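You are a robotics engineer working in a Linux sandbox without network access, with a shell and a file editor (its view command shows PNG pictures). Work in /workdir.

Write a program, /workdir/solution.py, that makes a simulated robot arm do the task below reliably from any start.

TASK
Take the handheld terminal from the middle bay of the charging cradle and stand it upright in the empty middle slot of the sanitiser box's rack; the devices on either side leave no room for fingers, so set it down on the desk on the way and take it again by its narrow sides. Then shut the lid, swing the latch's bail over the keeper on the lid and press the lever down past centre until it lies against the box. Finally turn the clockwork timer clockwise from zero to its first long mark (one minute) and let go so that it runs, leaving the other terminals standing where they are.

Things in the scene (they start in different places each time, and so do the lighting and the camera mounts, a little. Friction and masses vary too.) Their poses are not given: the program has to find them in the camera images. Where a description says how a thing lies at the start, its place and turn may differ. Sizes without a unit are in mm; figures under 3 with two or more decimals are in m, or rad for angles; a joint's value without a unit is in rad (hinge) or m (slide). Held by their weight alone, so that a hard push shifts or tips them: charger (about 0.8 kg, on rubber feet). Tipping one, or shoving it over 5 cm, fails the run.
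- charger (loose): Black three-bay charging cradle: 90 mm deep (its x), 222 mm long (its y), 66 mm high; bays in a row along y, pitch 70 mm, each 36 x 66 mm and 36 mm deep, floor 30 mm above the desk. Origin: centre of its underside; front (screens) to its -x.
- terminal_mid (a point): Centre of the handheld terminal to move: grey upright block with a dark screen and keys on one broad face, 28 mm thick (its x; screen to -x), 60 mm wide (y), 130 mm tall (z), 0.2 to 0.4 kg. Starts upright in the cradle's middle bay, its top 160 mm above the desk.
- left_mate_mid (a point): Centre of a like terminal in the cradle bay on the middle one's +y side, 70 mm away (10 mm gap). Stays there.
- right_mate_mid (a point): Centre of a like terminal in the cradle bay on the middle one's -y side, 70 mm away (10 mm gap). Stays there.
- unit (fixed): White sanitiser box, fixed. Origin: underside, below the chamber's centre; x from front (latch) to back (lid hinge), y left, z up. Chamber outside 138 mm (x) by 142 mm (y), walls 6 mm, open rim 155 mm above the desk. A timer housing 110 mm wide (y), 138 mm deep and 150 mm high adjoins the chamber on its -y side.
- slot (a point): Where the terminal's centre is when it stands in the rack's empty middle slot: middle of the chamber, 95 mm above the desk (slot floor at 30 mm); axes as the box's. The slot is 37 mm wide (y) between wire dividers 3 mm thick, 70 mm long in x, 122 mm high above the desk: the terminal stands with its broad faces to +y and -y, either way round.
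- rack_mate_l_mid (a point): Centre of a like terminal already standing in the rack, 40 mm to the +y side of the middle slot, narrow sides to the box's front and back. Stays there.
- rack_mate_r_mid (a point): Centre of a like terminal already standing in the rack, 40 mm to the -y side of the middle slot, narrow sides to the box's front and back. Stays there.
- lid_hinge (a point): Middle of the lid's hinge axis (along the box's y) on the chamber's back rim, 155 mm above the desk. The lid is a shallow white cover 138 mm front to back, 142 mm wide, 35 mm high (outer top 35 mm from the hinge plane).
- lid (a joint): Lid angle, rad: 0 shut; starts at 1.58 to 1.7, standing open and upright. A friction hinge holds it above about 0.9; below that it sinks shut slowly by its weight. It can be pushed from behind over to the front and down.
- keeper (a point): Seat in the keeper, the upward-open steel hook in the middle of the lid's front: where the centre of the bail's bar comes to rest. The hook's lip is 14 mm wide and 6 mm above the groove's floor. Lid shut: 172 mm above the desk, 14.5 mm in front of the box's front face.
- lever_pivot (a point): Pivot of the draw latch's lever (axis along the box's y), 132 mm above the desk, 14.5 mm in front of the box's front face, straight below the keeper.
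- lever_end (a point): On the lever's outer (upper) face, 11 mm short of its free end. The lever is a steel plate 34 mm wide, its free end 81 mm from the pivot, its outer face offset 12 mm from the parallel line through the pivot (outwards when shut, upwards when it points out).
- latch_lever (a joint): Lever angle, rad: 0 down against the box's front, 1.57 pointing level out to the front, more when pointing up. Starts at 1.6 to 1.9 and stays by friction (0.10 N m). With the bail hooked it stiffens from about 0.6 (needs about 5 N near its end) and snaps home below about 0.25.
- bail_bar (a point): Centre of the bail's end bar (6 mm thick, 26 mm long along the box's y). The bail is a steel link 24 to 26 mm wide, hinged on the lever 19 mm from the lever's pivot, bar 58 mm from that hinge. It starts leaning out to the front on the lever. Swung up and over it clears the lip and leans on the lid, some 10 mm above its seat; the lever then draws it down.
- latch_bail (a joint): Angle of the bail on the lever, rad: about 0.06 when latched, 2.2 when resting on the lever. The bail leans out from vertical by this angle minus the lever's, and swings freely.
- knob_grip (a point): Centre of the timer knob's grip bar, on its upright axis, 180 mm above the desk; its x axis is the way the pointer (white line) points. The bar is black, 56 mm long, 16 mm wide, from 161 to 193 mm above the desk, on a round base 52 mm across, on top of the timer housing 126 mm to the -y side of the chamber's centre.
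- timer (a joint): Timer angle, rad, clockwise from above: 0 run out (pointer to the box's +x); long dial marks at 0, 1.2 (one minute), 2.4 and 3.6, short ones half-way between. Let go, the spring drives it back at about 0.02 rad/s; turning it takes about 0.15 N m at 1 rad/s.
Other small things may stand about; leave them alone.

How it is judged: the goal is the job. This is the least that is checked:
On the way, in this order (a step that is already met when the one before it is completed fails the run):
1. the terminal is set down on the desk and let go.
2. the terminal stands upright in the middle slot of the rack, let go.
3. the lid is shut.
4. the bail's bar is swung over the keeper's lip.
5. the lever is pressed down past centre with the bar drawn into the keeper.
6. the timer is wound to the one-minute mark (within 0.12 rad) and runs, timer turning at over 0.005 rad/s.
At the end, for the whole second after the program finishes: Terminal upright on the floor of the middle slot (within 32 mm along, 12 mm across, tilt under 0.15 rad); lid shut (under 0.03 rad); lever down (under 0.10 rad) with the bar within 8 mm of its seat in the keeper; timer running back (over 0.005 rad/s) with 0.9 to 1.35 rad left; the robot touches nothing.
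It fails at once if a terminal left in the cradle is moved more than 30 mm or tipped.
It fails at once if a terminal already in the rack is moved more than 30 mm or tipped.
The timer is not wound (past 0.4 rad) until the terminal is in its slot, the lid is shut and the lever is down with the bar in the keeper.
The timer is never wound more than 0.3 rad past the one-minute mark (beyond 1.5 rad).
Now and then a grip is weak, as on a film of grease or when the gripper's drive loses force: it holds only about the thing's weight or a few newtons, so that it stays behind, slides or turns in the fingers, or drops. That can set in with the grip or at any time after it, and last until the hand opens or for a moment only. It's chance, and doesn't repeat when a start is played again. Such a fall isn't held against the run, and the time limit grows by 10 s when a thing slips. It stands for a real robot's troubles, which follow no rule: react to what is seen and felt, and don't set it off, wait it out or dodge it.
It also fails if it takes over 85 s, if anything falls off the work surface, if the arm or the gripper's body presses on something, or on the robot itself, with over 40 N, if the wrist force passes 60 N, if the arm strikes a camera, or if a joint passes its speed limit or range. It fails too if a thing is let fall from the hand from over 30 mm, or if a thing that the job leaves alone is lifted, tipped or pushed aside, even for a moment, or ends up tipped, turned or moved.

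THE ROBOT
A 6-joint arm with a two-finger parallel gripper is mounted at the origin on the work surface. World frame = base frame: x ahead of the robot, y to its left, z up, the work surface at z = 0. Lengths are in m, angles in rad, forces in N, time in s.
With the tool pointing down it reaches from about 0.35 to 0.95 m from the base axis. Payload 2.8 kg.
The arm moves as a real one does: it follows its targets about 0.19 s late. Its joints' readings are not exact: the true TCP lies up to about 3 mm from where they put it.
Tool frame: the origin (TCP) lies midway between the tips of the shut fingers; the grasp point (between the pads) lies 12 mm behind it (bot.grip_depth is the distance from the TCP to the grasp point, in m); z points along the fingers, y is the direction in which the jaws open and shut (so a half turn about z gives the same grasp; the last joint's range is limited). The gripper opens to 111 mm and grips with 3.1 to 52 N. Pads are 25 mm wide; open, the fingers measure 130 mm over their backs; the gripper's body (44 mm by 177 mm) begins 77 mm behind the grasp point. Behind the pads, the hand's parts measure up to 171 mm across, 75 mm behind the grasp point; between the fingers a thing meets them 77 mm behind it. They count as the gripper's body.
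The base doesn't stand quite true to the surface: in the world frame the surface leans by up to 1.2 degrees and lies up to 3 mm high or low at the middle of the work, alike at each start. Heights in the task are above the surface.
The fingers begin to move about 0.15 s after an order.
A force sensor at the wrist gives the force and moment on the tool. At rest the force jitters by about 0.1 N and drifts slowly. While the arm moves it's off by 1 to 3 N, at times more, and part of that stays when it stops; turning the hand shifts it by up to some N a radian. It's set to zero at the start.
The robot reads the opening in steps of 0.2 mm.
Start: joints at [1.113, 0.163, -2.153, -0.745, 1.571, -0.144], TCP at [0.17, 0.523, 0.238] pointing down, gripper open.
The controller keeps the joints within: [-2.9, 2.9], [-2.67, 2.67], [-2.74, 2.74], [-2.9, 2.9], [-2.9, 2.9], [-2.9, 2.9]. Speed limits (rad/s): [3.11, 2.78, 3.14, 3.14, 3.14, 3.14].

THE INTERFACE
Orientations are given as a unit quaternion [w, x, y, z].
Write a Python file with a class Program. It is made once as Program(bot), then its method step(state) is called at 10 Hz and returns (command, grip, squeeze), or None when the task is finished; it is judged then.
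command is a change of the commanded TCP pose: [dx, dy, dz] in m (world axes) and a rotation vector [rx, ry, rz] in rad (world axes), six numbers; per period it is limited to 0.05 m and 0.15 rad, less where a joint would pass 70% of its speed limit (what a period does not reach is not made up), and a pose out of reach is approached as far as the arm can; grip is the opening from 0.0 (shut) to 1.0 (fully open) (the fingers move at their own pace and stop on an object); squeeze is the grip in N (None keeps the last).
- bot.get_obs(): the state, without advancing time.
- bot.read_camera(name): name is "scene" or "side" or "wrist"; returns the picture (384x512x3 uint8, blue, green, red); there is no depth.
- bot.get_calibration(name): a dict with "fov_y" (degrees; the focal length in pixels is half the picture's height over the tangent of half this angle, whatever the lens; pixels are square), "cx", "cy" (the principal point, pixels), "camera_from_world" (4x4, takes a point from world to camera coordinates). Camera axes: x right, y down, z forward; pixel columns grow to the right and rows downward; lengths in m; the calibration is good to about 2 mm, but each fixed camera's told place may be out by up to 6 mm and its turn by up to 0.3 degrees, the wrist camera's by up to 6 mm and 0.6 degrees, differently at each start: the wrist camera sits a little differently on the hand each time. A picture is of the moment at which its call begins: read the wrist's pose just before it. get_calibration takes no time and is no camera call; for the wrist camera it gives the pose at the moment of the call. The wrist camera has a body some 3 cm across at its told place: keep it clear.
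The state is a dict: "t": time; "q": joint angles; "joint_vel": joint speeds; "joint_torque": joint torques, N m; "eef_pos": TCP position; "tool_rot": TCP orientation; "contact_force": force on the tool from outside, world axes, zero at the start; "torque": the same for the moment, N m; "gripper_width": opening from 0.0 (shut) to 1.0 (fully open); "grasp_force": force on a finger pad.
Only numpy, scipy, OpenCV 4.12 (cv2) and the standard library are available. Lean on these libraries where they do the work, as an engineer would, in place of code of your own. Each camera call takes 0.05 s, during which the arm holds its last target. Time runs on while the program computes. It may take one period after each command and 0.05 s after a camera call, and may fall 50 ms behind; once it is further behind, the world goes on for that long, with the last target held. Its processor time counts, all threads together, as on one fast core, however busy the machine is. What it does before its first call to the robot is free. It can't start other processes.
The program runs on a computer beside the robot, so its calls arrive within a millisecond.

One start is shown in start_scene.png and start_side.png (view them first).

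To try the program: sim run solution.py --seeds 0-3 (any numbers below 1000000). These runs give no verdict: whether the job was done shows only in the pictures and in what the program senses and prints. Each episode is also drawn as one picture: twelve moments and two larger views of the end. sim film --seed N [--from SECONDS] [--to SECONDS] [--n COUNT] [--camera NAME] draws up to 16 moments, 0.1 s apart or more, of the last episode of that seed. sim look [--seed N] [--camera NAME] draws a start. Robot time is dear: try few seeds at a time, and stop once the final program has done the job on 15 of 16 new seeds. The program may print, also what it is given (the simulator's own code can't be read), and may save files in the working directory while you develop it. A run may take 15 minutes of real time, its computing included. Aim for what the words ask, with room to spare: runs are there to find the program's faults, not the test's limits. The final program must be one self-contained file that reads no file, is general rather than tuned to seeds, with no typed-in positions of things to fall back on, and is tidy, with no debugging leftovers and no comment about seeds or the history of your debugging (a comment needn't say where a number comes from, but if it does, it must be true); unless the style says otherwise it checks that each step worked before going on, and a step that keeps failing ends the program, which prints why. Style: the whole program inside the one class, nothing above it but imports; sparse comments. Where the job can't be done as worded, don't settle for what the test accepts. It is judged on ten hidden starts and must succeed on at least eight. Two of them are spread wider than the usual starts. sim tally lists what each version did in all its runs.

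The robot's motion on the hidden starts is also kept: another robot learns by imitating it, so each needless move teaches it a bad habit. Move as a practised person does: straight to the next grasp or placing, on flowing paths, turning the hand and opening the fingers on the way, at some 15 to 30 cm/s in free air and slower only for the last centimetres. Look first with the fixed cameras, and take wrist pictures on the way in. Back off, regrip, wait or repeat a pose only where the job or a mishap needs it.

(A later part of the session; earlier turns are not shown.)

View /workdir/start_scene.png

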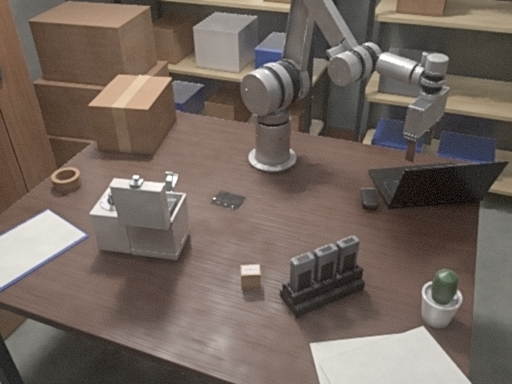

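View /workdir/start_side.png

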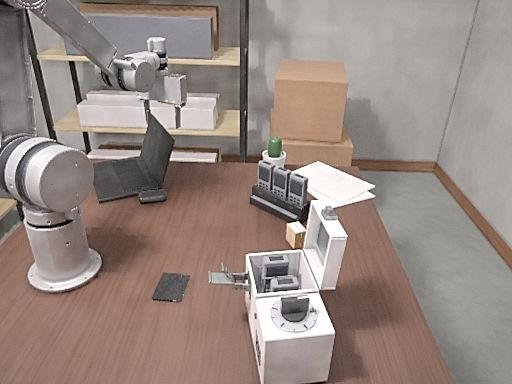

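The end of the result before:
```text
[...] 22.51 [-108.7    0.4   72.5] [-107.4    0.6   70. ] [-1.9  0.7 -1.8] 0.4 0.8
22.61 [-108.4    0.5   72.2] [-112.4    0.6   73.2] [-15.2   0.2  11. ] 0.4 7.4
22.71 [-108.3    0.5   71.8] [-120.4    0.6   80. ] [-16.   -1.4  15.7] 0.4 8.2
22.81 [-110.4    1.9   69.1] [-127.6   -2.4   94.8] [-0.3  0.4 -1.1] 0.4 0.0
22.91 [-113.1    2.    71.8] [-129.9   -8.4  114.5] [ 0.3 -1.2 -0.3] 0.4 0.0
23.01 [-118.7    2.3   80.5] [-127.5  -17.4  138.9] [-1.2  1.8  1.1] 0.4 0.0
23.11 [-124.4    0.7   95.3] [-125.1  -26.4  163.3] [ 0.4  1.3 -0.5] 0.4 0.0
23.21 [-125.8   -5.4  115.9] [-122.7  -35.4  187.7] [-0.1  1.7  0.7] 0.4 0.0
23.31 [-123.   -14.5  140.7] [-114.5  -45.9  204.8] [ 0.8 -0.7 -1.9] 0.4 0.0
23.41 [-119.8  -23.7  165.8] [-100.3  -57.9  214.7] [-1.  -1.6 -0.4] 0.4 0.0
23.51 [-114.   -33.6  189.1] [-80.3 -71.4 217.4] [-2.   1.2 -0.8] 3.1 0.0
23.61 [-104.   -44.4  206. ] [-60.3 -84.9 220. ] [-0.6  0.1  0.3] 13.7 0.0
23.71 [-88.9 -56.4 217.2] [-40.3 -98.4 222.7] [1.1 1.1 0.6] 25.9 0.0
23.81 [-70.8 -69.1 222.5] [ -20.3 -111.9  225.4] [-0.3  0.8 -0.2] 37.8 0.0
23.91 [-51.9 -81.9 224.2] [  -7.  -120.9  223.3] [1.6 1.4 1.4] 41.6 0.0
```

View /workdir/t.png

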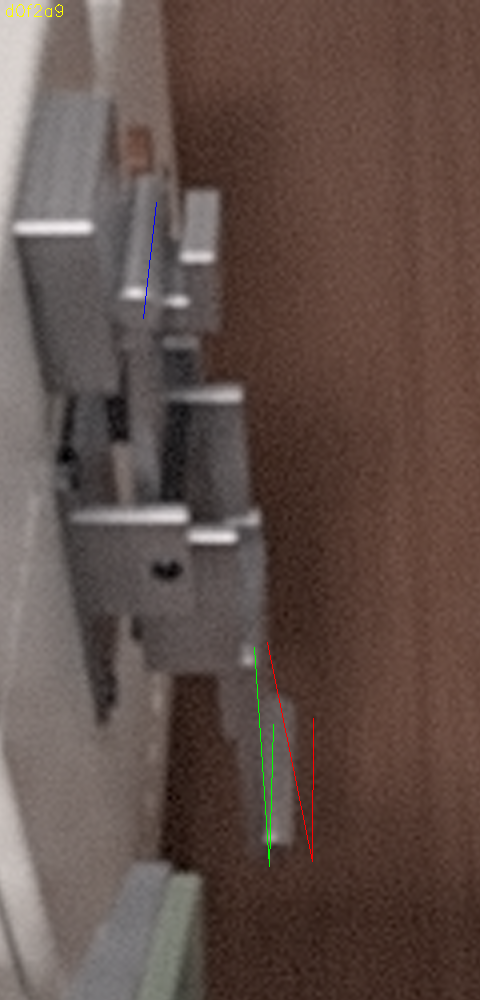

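```bash
cd /workdir && md5sum solution.py && sim run solution.py --seeds 100-103
```

```text
22e557d8dab6428e557b2c72d976120e  solution.py
seed 100: ran (30.34 s, 0.29 s of it while the program computed)
  peaks (forces smoothed over 0.04 s; joint_speed as a share of its limit): {'wrist_N': 31.72, 'joint_speed': 0.5}
seed 101: ran (29.6 s, 0.35 s of it while the program computed)
  peaks (forces smoothed over 0.04 s; joint_speed as a share of its limit): {'wrist_N': 23.96, 'joint_speed': 0.46}
seed 102: ran (30.25 s, 0.35 s of it while the program computed)
  peaks (forces smoothed over 0.04 s; joint_speed as a share of its limit): {'wrist_N': 27.97, 'joint_speed': 0.53}
seed 103: ran (29.6 s, 0.35 s of it while the program computed)
  peaks (forces smoothed over 0.04 s; joint_speed as a share of its limit): {'wrist_N': 23.42, 'joint_speed': 0.46}
seed 100 drawn, picture: /workdir/pics/film_56_100.png
seed 101 drawn, picture: /workdir/pics/film_56_101.png
seed 102 drawn, picture: /workdir/pics/film_56_102.png
seed 103 drawn, picture: /workdir/pics/film_56_103.png
4 run
```

```bash
cd /workdir && cat > dev/ends.py <<'E'
import cv2,sys,numpy as np
ims=[]
for f in sys.argv[1:]:
    im=cv2.imread(f)[675:];cv2.putText(im,f.split('_')[-1][:-4],(10,50),0,1,(0,255,255),2);ims.append(im)
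ims+=[ims[0]*0]*(len(ims)%2)
cv2.imwrite('t.png',np.vstack([np.hstack(ims[i:i+2]) for i in range(0,len(ims),2)]))
E
python3 dev/ends.py pics/film_56_10*.png
```

View /workdir/t.png

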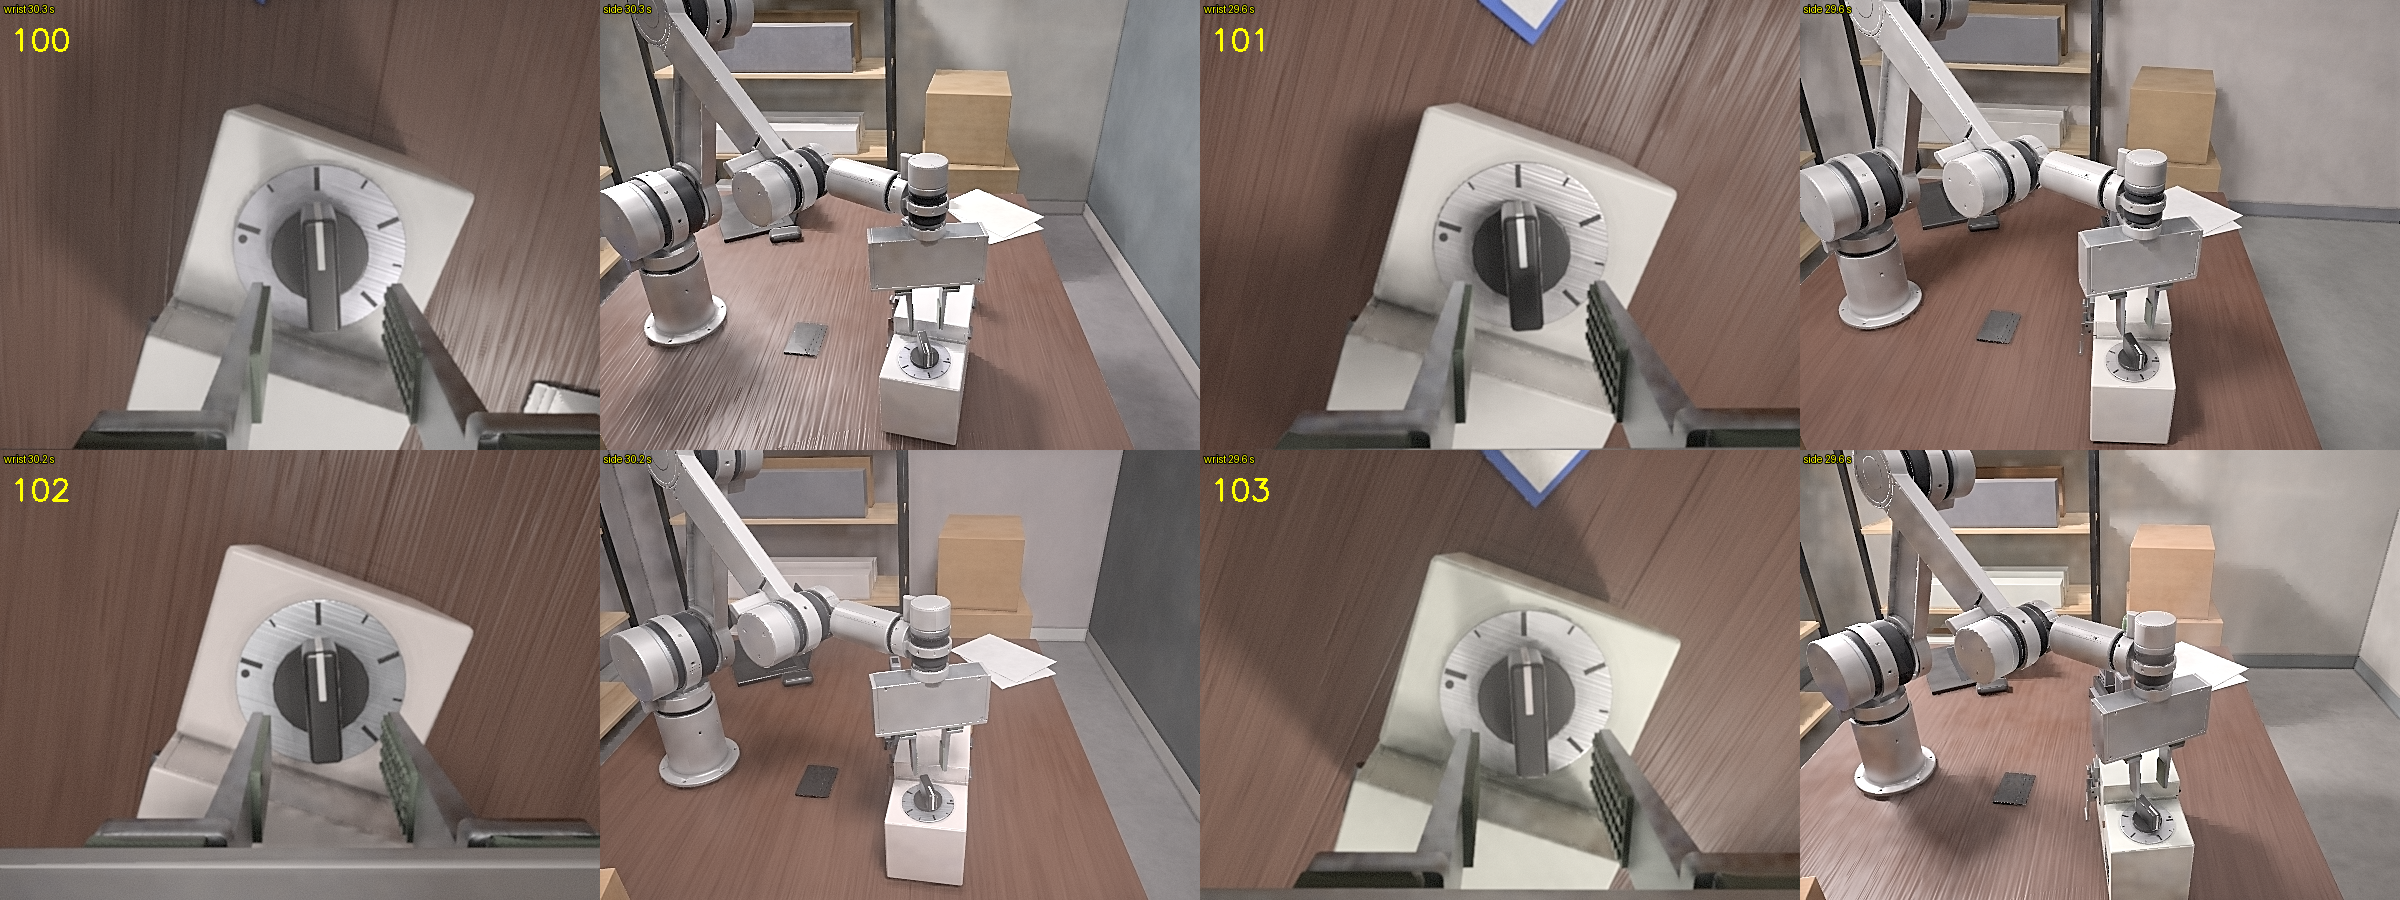

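```bash
cd /workdir && sim run solution.py --seeds 104-107 | tee out.txt; python3 dev/ends.py $(grep -o '/workdir/pics/.*png' out.txt)
```

View /workdir/t.png

```text
seed 104: ran (29.41 s, 0.31 s of it while the program computed)
  peaks (forces smoothed over 0.04 s; joint_speed as a share of its limit): {'wrist_N': 21.32, 'joint_speed': 0.5}
seed 105: ran (28.66 s, 0.31 s of it while the program computed)
  peaks (forces smoothed over 0.04 s; joint_speed as a share of its limit): {'wrist_N': 33.54, 'joint_speed': 0.51}
seed 106: ran (29.37 s, 0.33 s of it while the program computed)
  peaks (forces smoothed over 0.04 s; joint_speed as a share of its limit): {'wrist_N': 22.08, 'joint_speed': 0.45}
seed 107: ran (29.56 s, 0.31 s of it while the program computed)
  peaks (forces smoothed over 0.04 s; joint_speed as a share of its limit): {'wrist_N': 28.0, 'joint_speed': 0.47}
seed 104 drawn, picture: /workdir/pics/film_60_104.png
seed 105 drawn, picture: /workdir/pics/film_60_105.png
seed 106 drawn, picture: /workdir/pics/film_60_106.png
seed 107 drawn, picture: /workdir/pics/film_60_107.png
4 run
```

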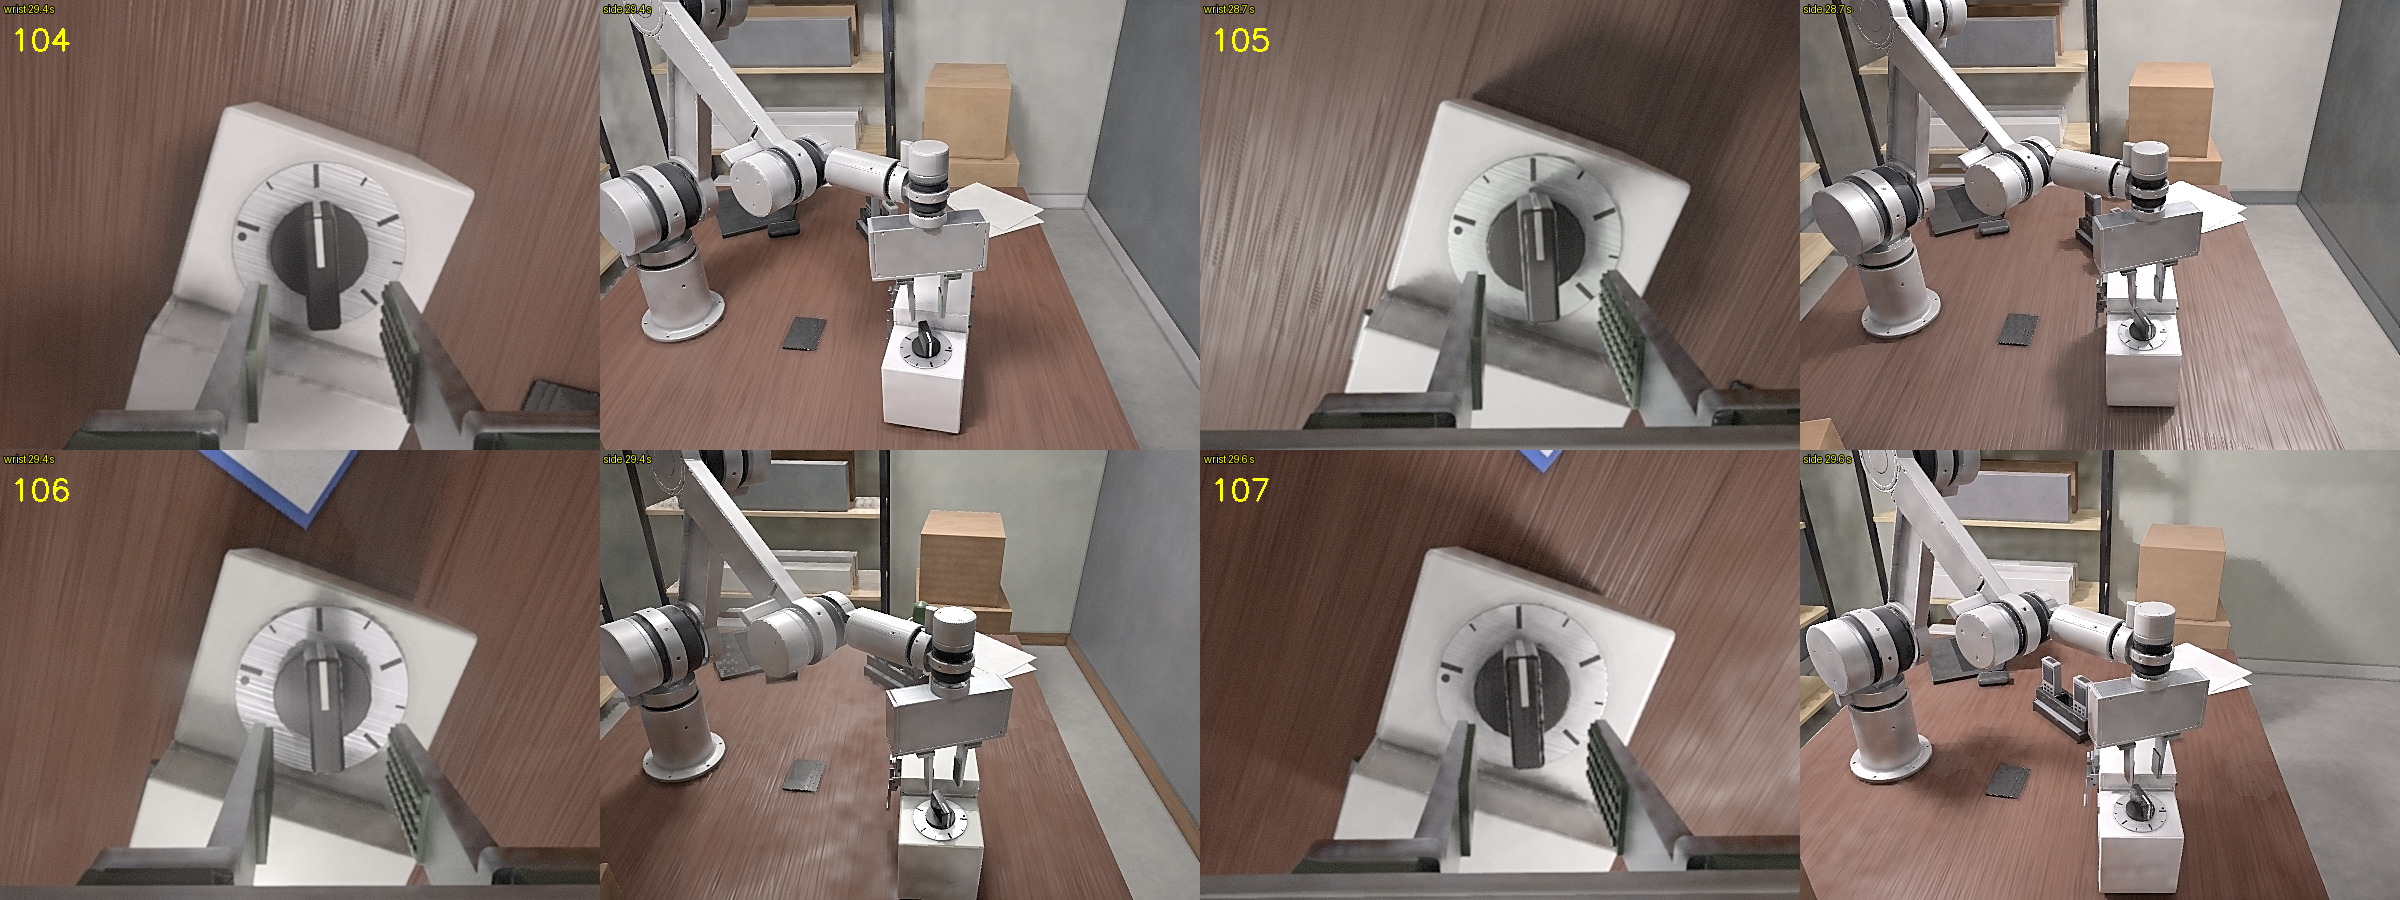

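```bash
cd /workdir && sim run solution.py --seeds 108-111 | tee out.txt; python3 dev/ends.py $(grep -o '/workdir/pics/.*png' out.txt)
```

View /workdir/t.png

```text
seed 108: ran (29.57 s, 0.32 s of it while the program computed)
  peaks (forces smoothed over 0.04 s; joint_speed as a share of its limit): {'wrist_N': 21.56, 'joint_speed': 0.49}
seed 109: ran (29.97 s, 0.32 s of it while the program computed)
  peaks (forces smoothed over 0.04 s; joint_speed as a share of its limit): {'wrist_N': 28.71, 'joint_speed': 0.52}
seed 110: ran (29.75 s, 0.3 s of it while the program computed)
  peaks (forces smoothed over 0.04 s; joint_speed as a share of its limit): {'wrist_N': 23.8, 'joint_speed': 0.47}
seed 111: ran (29.78 s, 0.33 s of it while the program computed)
  peaks (forces smoothed over 0.04 s; joint_speed as a share of its limit): {'wrist_N': 19.5, 'joint_speed': 0.48}
seed 108 drawn, picture: /workdir/pics/film_64_108.png
seed 109 drawn, picture: /workdir/pics/film_64_109.png
seed 110 drawn, picture: /workdir/pics/film_64_110.png
seed 111 drawn, picture: /workdir/pics/film_64_111.png
4 run
```

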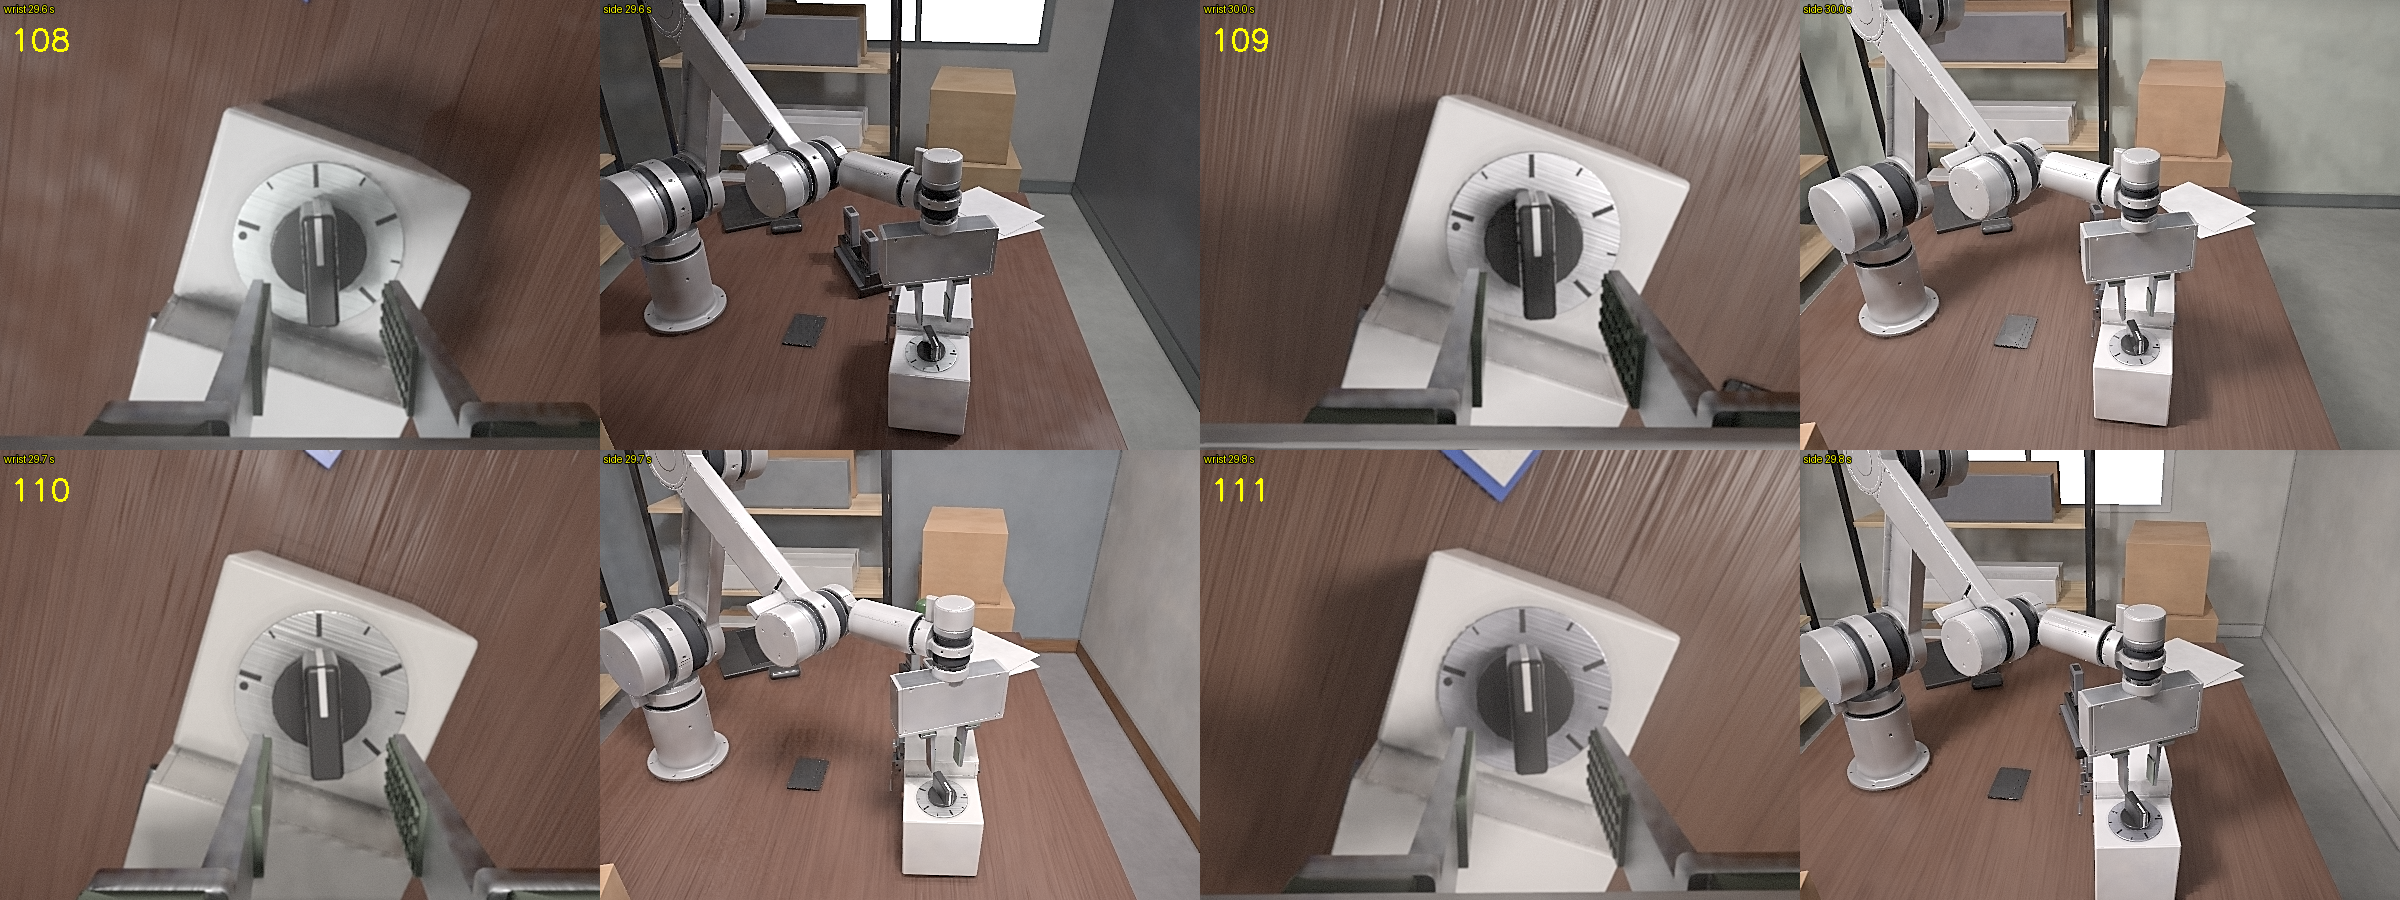

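```bash
cd /workdir && sim run solution.py --seeds 112-115 | tee out.txt; python3 dev/ends.py $(grep -o '/workdir/pics/.*png' out.txt); python3 - <<'E'
import cv2,glob,numpy as np
fs=sorted(glob.glob('/workdir/pics/film_*_1[01][0-9].png'),key=lambda f:f[-7:])
ims=[]
for f in fs:
    im=cv2.imread(f);a=im[70:200,50:240];b=im[450+70:450+200,950:1140]
    t=cv2.resize(np.hstack([a,b]),None,fx=1.5,fy=1.5,interpolation=cv2.INTER_CUBIC);cv2.putText(t,f[-7:-4],(4,18),0,.6,(0,255,255),1);ims.append(t)
cv2.imwrite('/workdir/t2.png',np.vstack([np.hstack(ims[i:i+4]) for i in range(0,16,4)]))
E
```

View /workdir/t.png

View /workdir/t2.png

```text
seed 112: ran (29.26 s, 0.31 s of it while the program computed)
  peaks (forces smoothed over 0.04 s; joint_speed as a share of its limit): {'wrist_N': 23.3, 'joint_speed': 0.56}
seed 113: ran (29.64 s, 0.29 s of it while the program computed)
  peaks (forces smoothed over 0.04 s; joint_speed as a share of its limit): {'wrist_N': 30.05, 'joint_speed': 0.48}
seed 114: ran (30.06 s, 0.31 s of it while the program computed)
  peaks (forces smoothed over 0.04 s; joint_speed as a share of its limit): {'wrist_N': 29.1, 'joint_speed': 0.45}
seed 115: ran (29.54 s, 0.29 s of it while the program computed)
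  peaks (forces smoothed over 0.04 s; joint_speed as a share of its limit): {'wrist_N': 20.87, 'joint_speed': 0.47}
seed 112 drawn, picture: /workdir/pics/film_68_112.png
seed 113 drawn, picture: /workdir/pics/film_68_113.png
seed 114 drawn, picture: /workdir/pics/film_68_114.png
seed 115 drawn, picture: /workdir/pics/film_68_115.png
4 run
```

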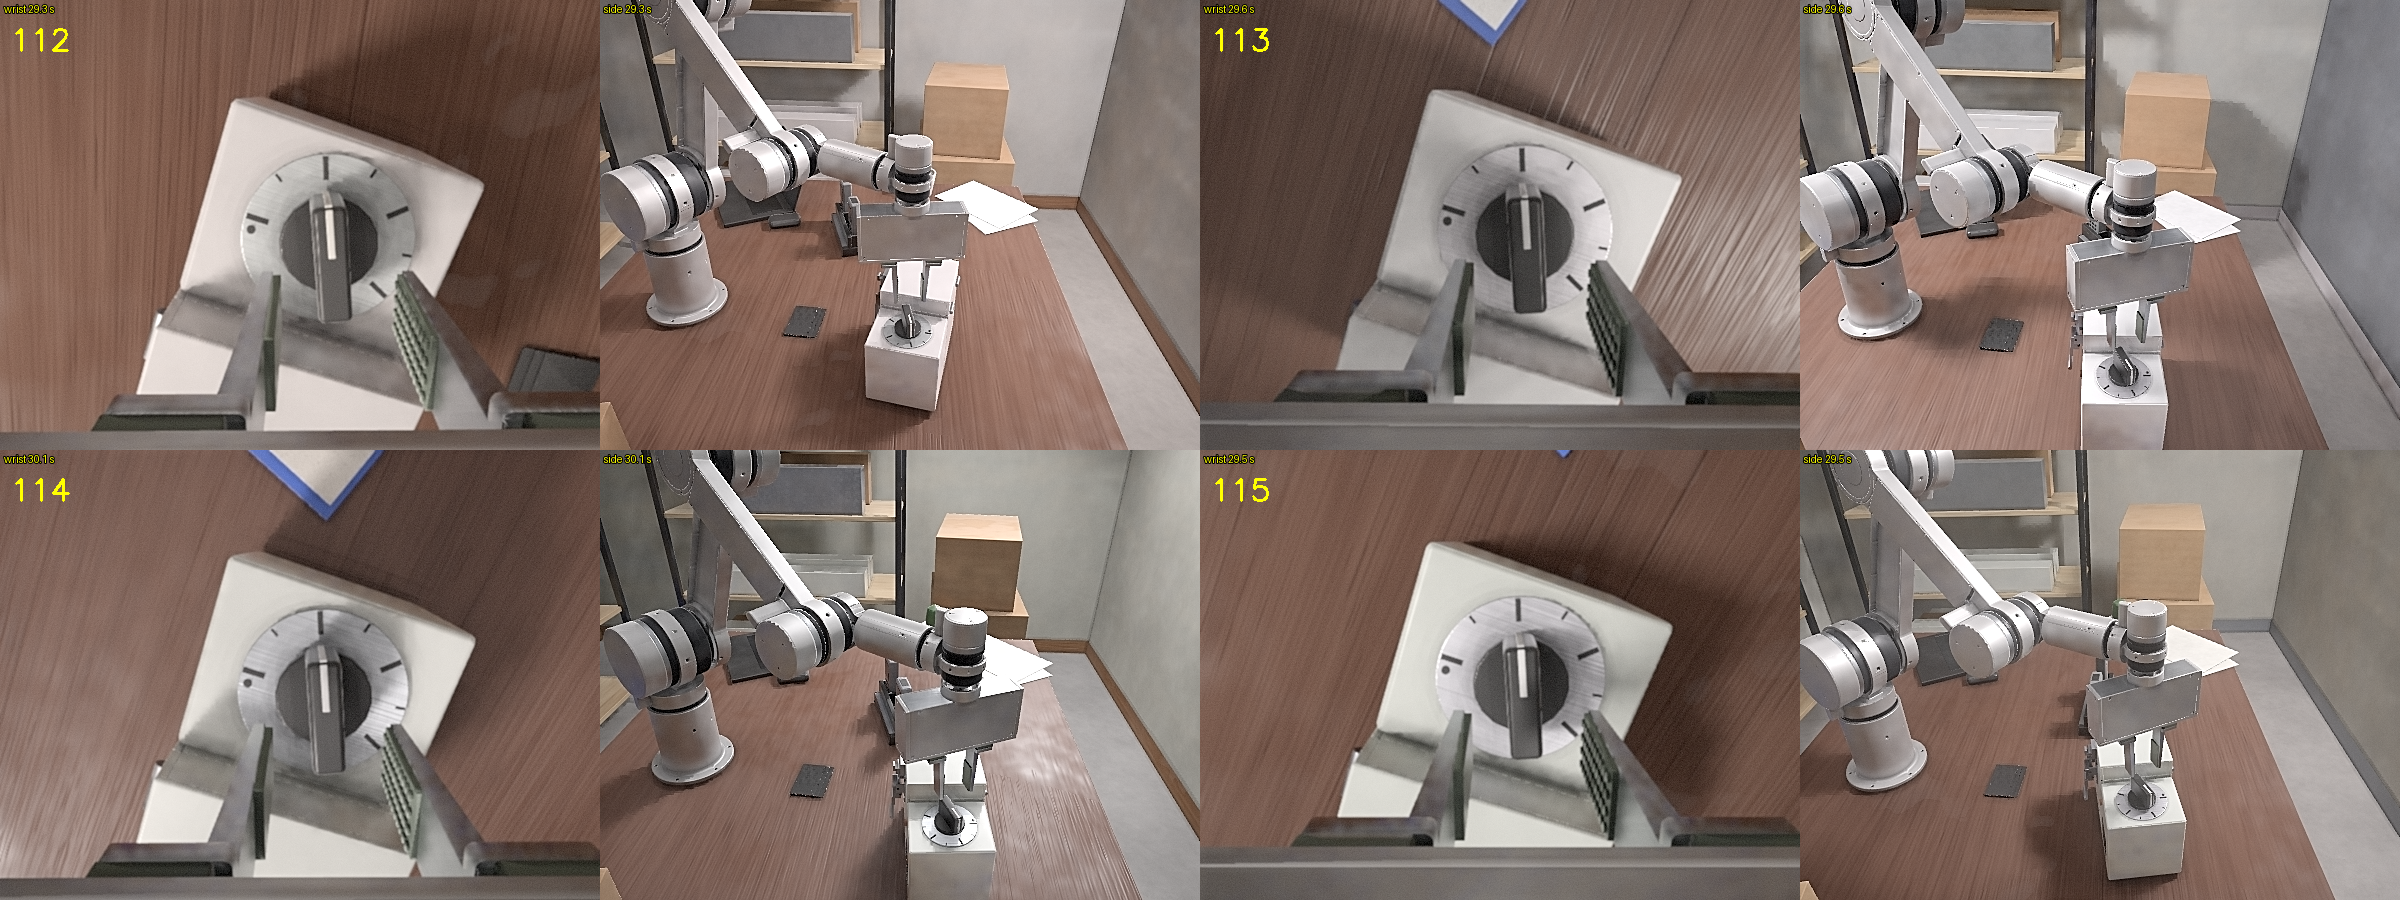

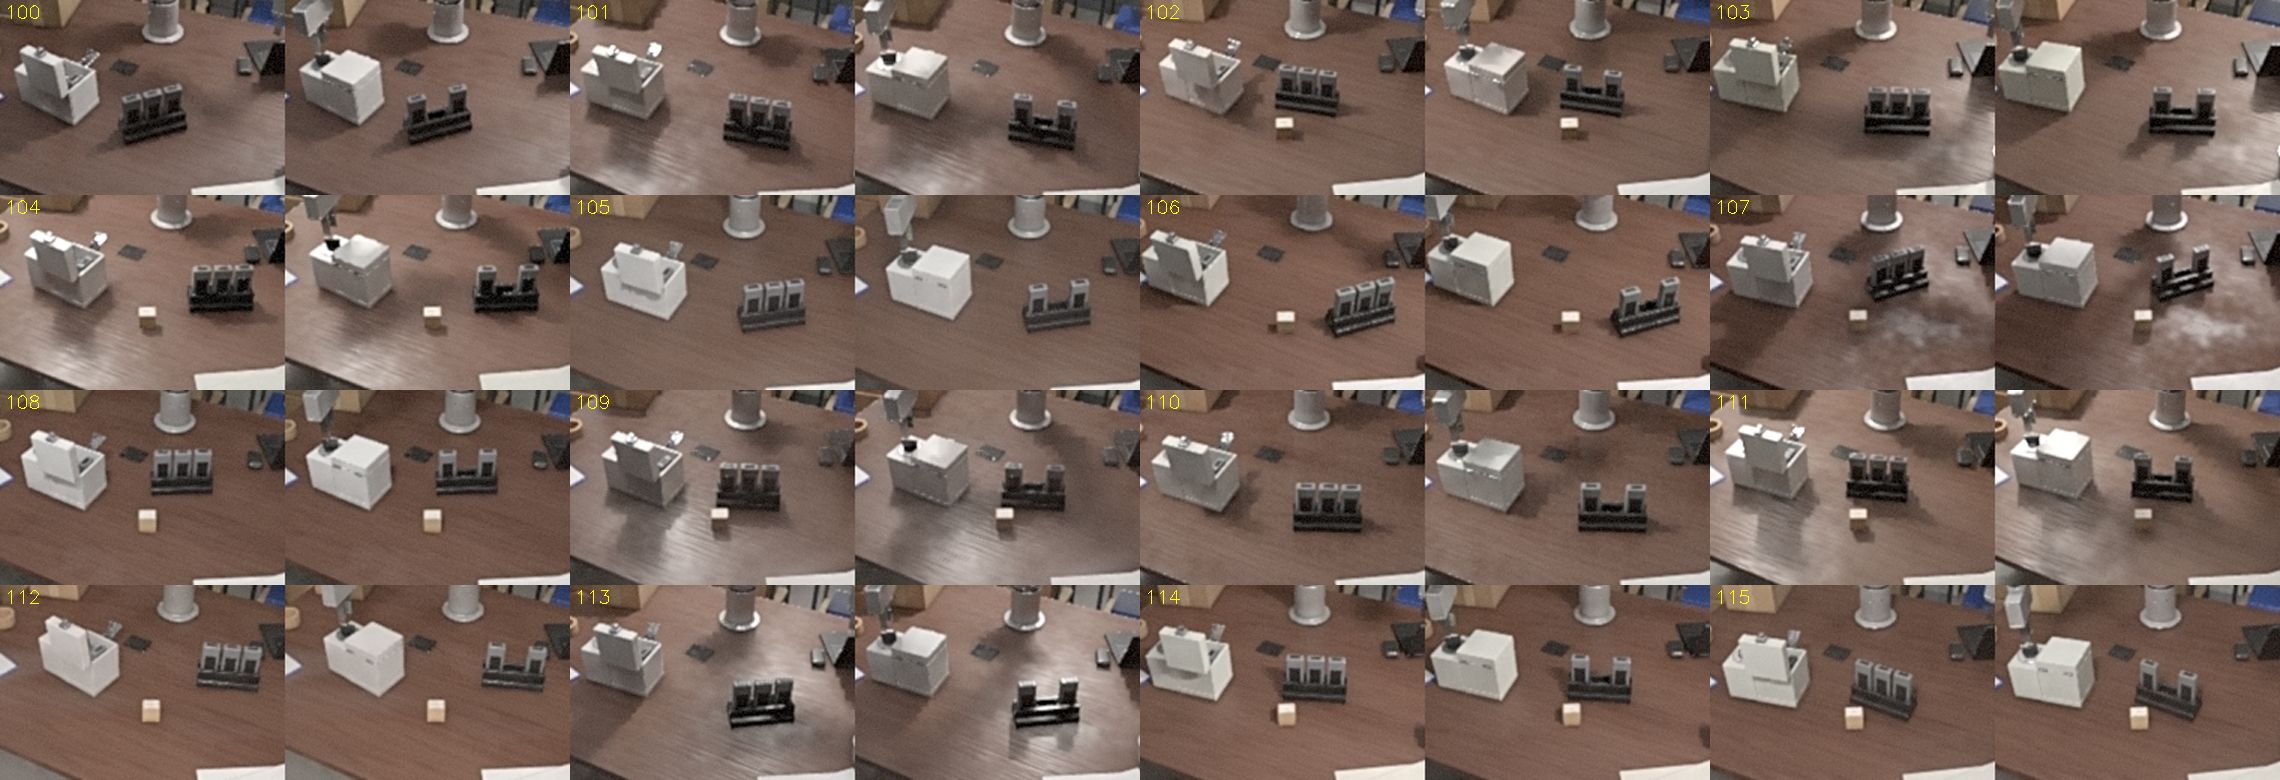

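```bash
cd /workdir && md5sum solution.py; sim tally | tail -45; grep -n "#\|print(" solution.py; wc -l solution.py
```

```text
22e557d8dab6428e557b2c72d976120e  solution.py
versions 1-17: 32 runs
version 18, dev/logged.py: 1 runs, on seeds 4; peak wrist force 15 N, highest fall 0 mm, largest shift of a thing to be left alone 0 mm
version 19, dev/logged.py: 1 runs, on seeds 11; peak wrist force 15 N, highest fall 14 mm, largest shift of a thing to be left alone 0 mm
version 20, dev/logged.py: 1 runs, on seeds 3; peak wrist force 6 N, highest fall 26 mm, largest shift of a thing to be left alone 0 mm
version 21, dev/logged.py: 3 runs, on seeds 12-14; peak wrist force 30 N, highest fall 0 mm, largest shift of a thing to be left alone 0 mm
version 22, dev/logged.py: 1 runs, on seeds 12; peak wrist force 1 N, highest fall 0 mm, largest shift of a thing to be left alone 0 mm
version 23, dev/logged.py: 1 runs, on seeds 12; peak wrist force 23 N, highest fall 0 mm, largest shift of a thing to be left alone 0 mm
version 24, dev/logged.py: 4 runs, on seeds 15-18; peak wrist force 32 N, highest fall 0 mm, largest shift of a thing to be left alone 0 mm
version 25, dev/logged.py: 3 runs, on seeds 16,19-20; peak wrist force 36 N, highest fall 0 mm, largest shift of a thing to be left alone 0 mm
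version 26, dev/logged.py: 3 runs, on seeds 19,21-22; peak wrist force 26 N, highest fall 0 mm, largest shift of a thing to be left alone 0 mm
version 27, dev/logged.py: 1 runs, on seeds 23; peak wrist force 18 N, highest fall 0 mm, largest shift of a thing to be left alone 0 mm
version 28, dev/logged.py: 1 runs, on seeds 24; peak wrist force 25 N, highest fall 0 mm, largest shift of a thing to be left alone 0 mm
version 29, solution.py as it stands: 16 runs, on seeds 100-115; peak wrist force 34 N, highest fall 0 mm, largest shift of a thing to be left alone 0 mm
58:            print(f"Stopped at {state['t']:.1f} s: {reason}")
62:    # The job
115:    # The terminal
134:                print(f"Recovering: {mishap}")
268:    # After a mishap
376:    # Lid, latch and timer, in the box's frame
509:    # Motion
549:            self.sent = self.hand  # the controller dropped part of a command: send it again
598:    # Geometry
635:    # Edge models: rows of point, direction, direction of the higher side, channel
713:    # Vision
882:        # This picture's own pose error: the arm's readings, and the way it moved during the exposure.
910 solution.py
```

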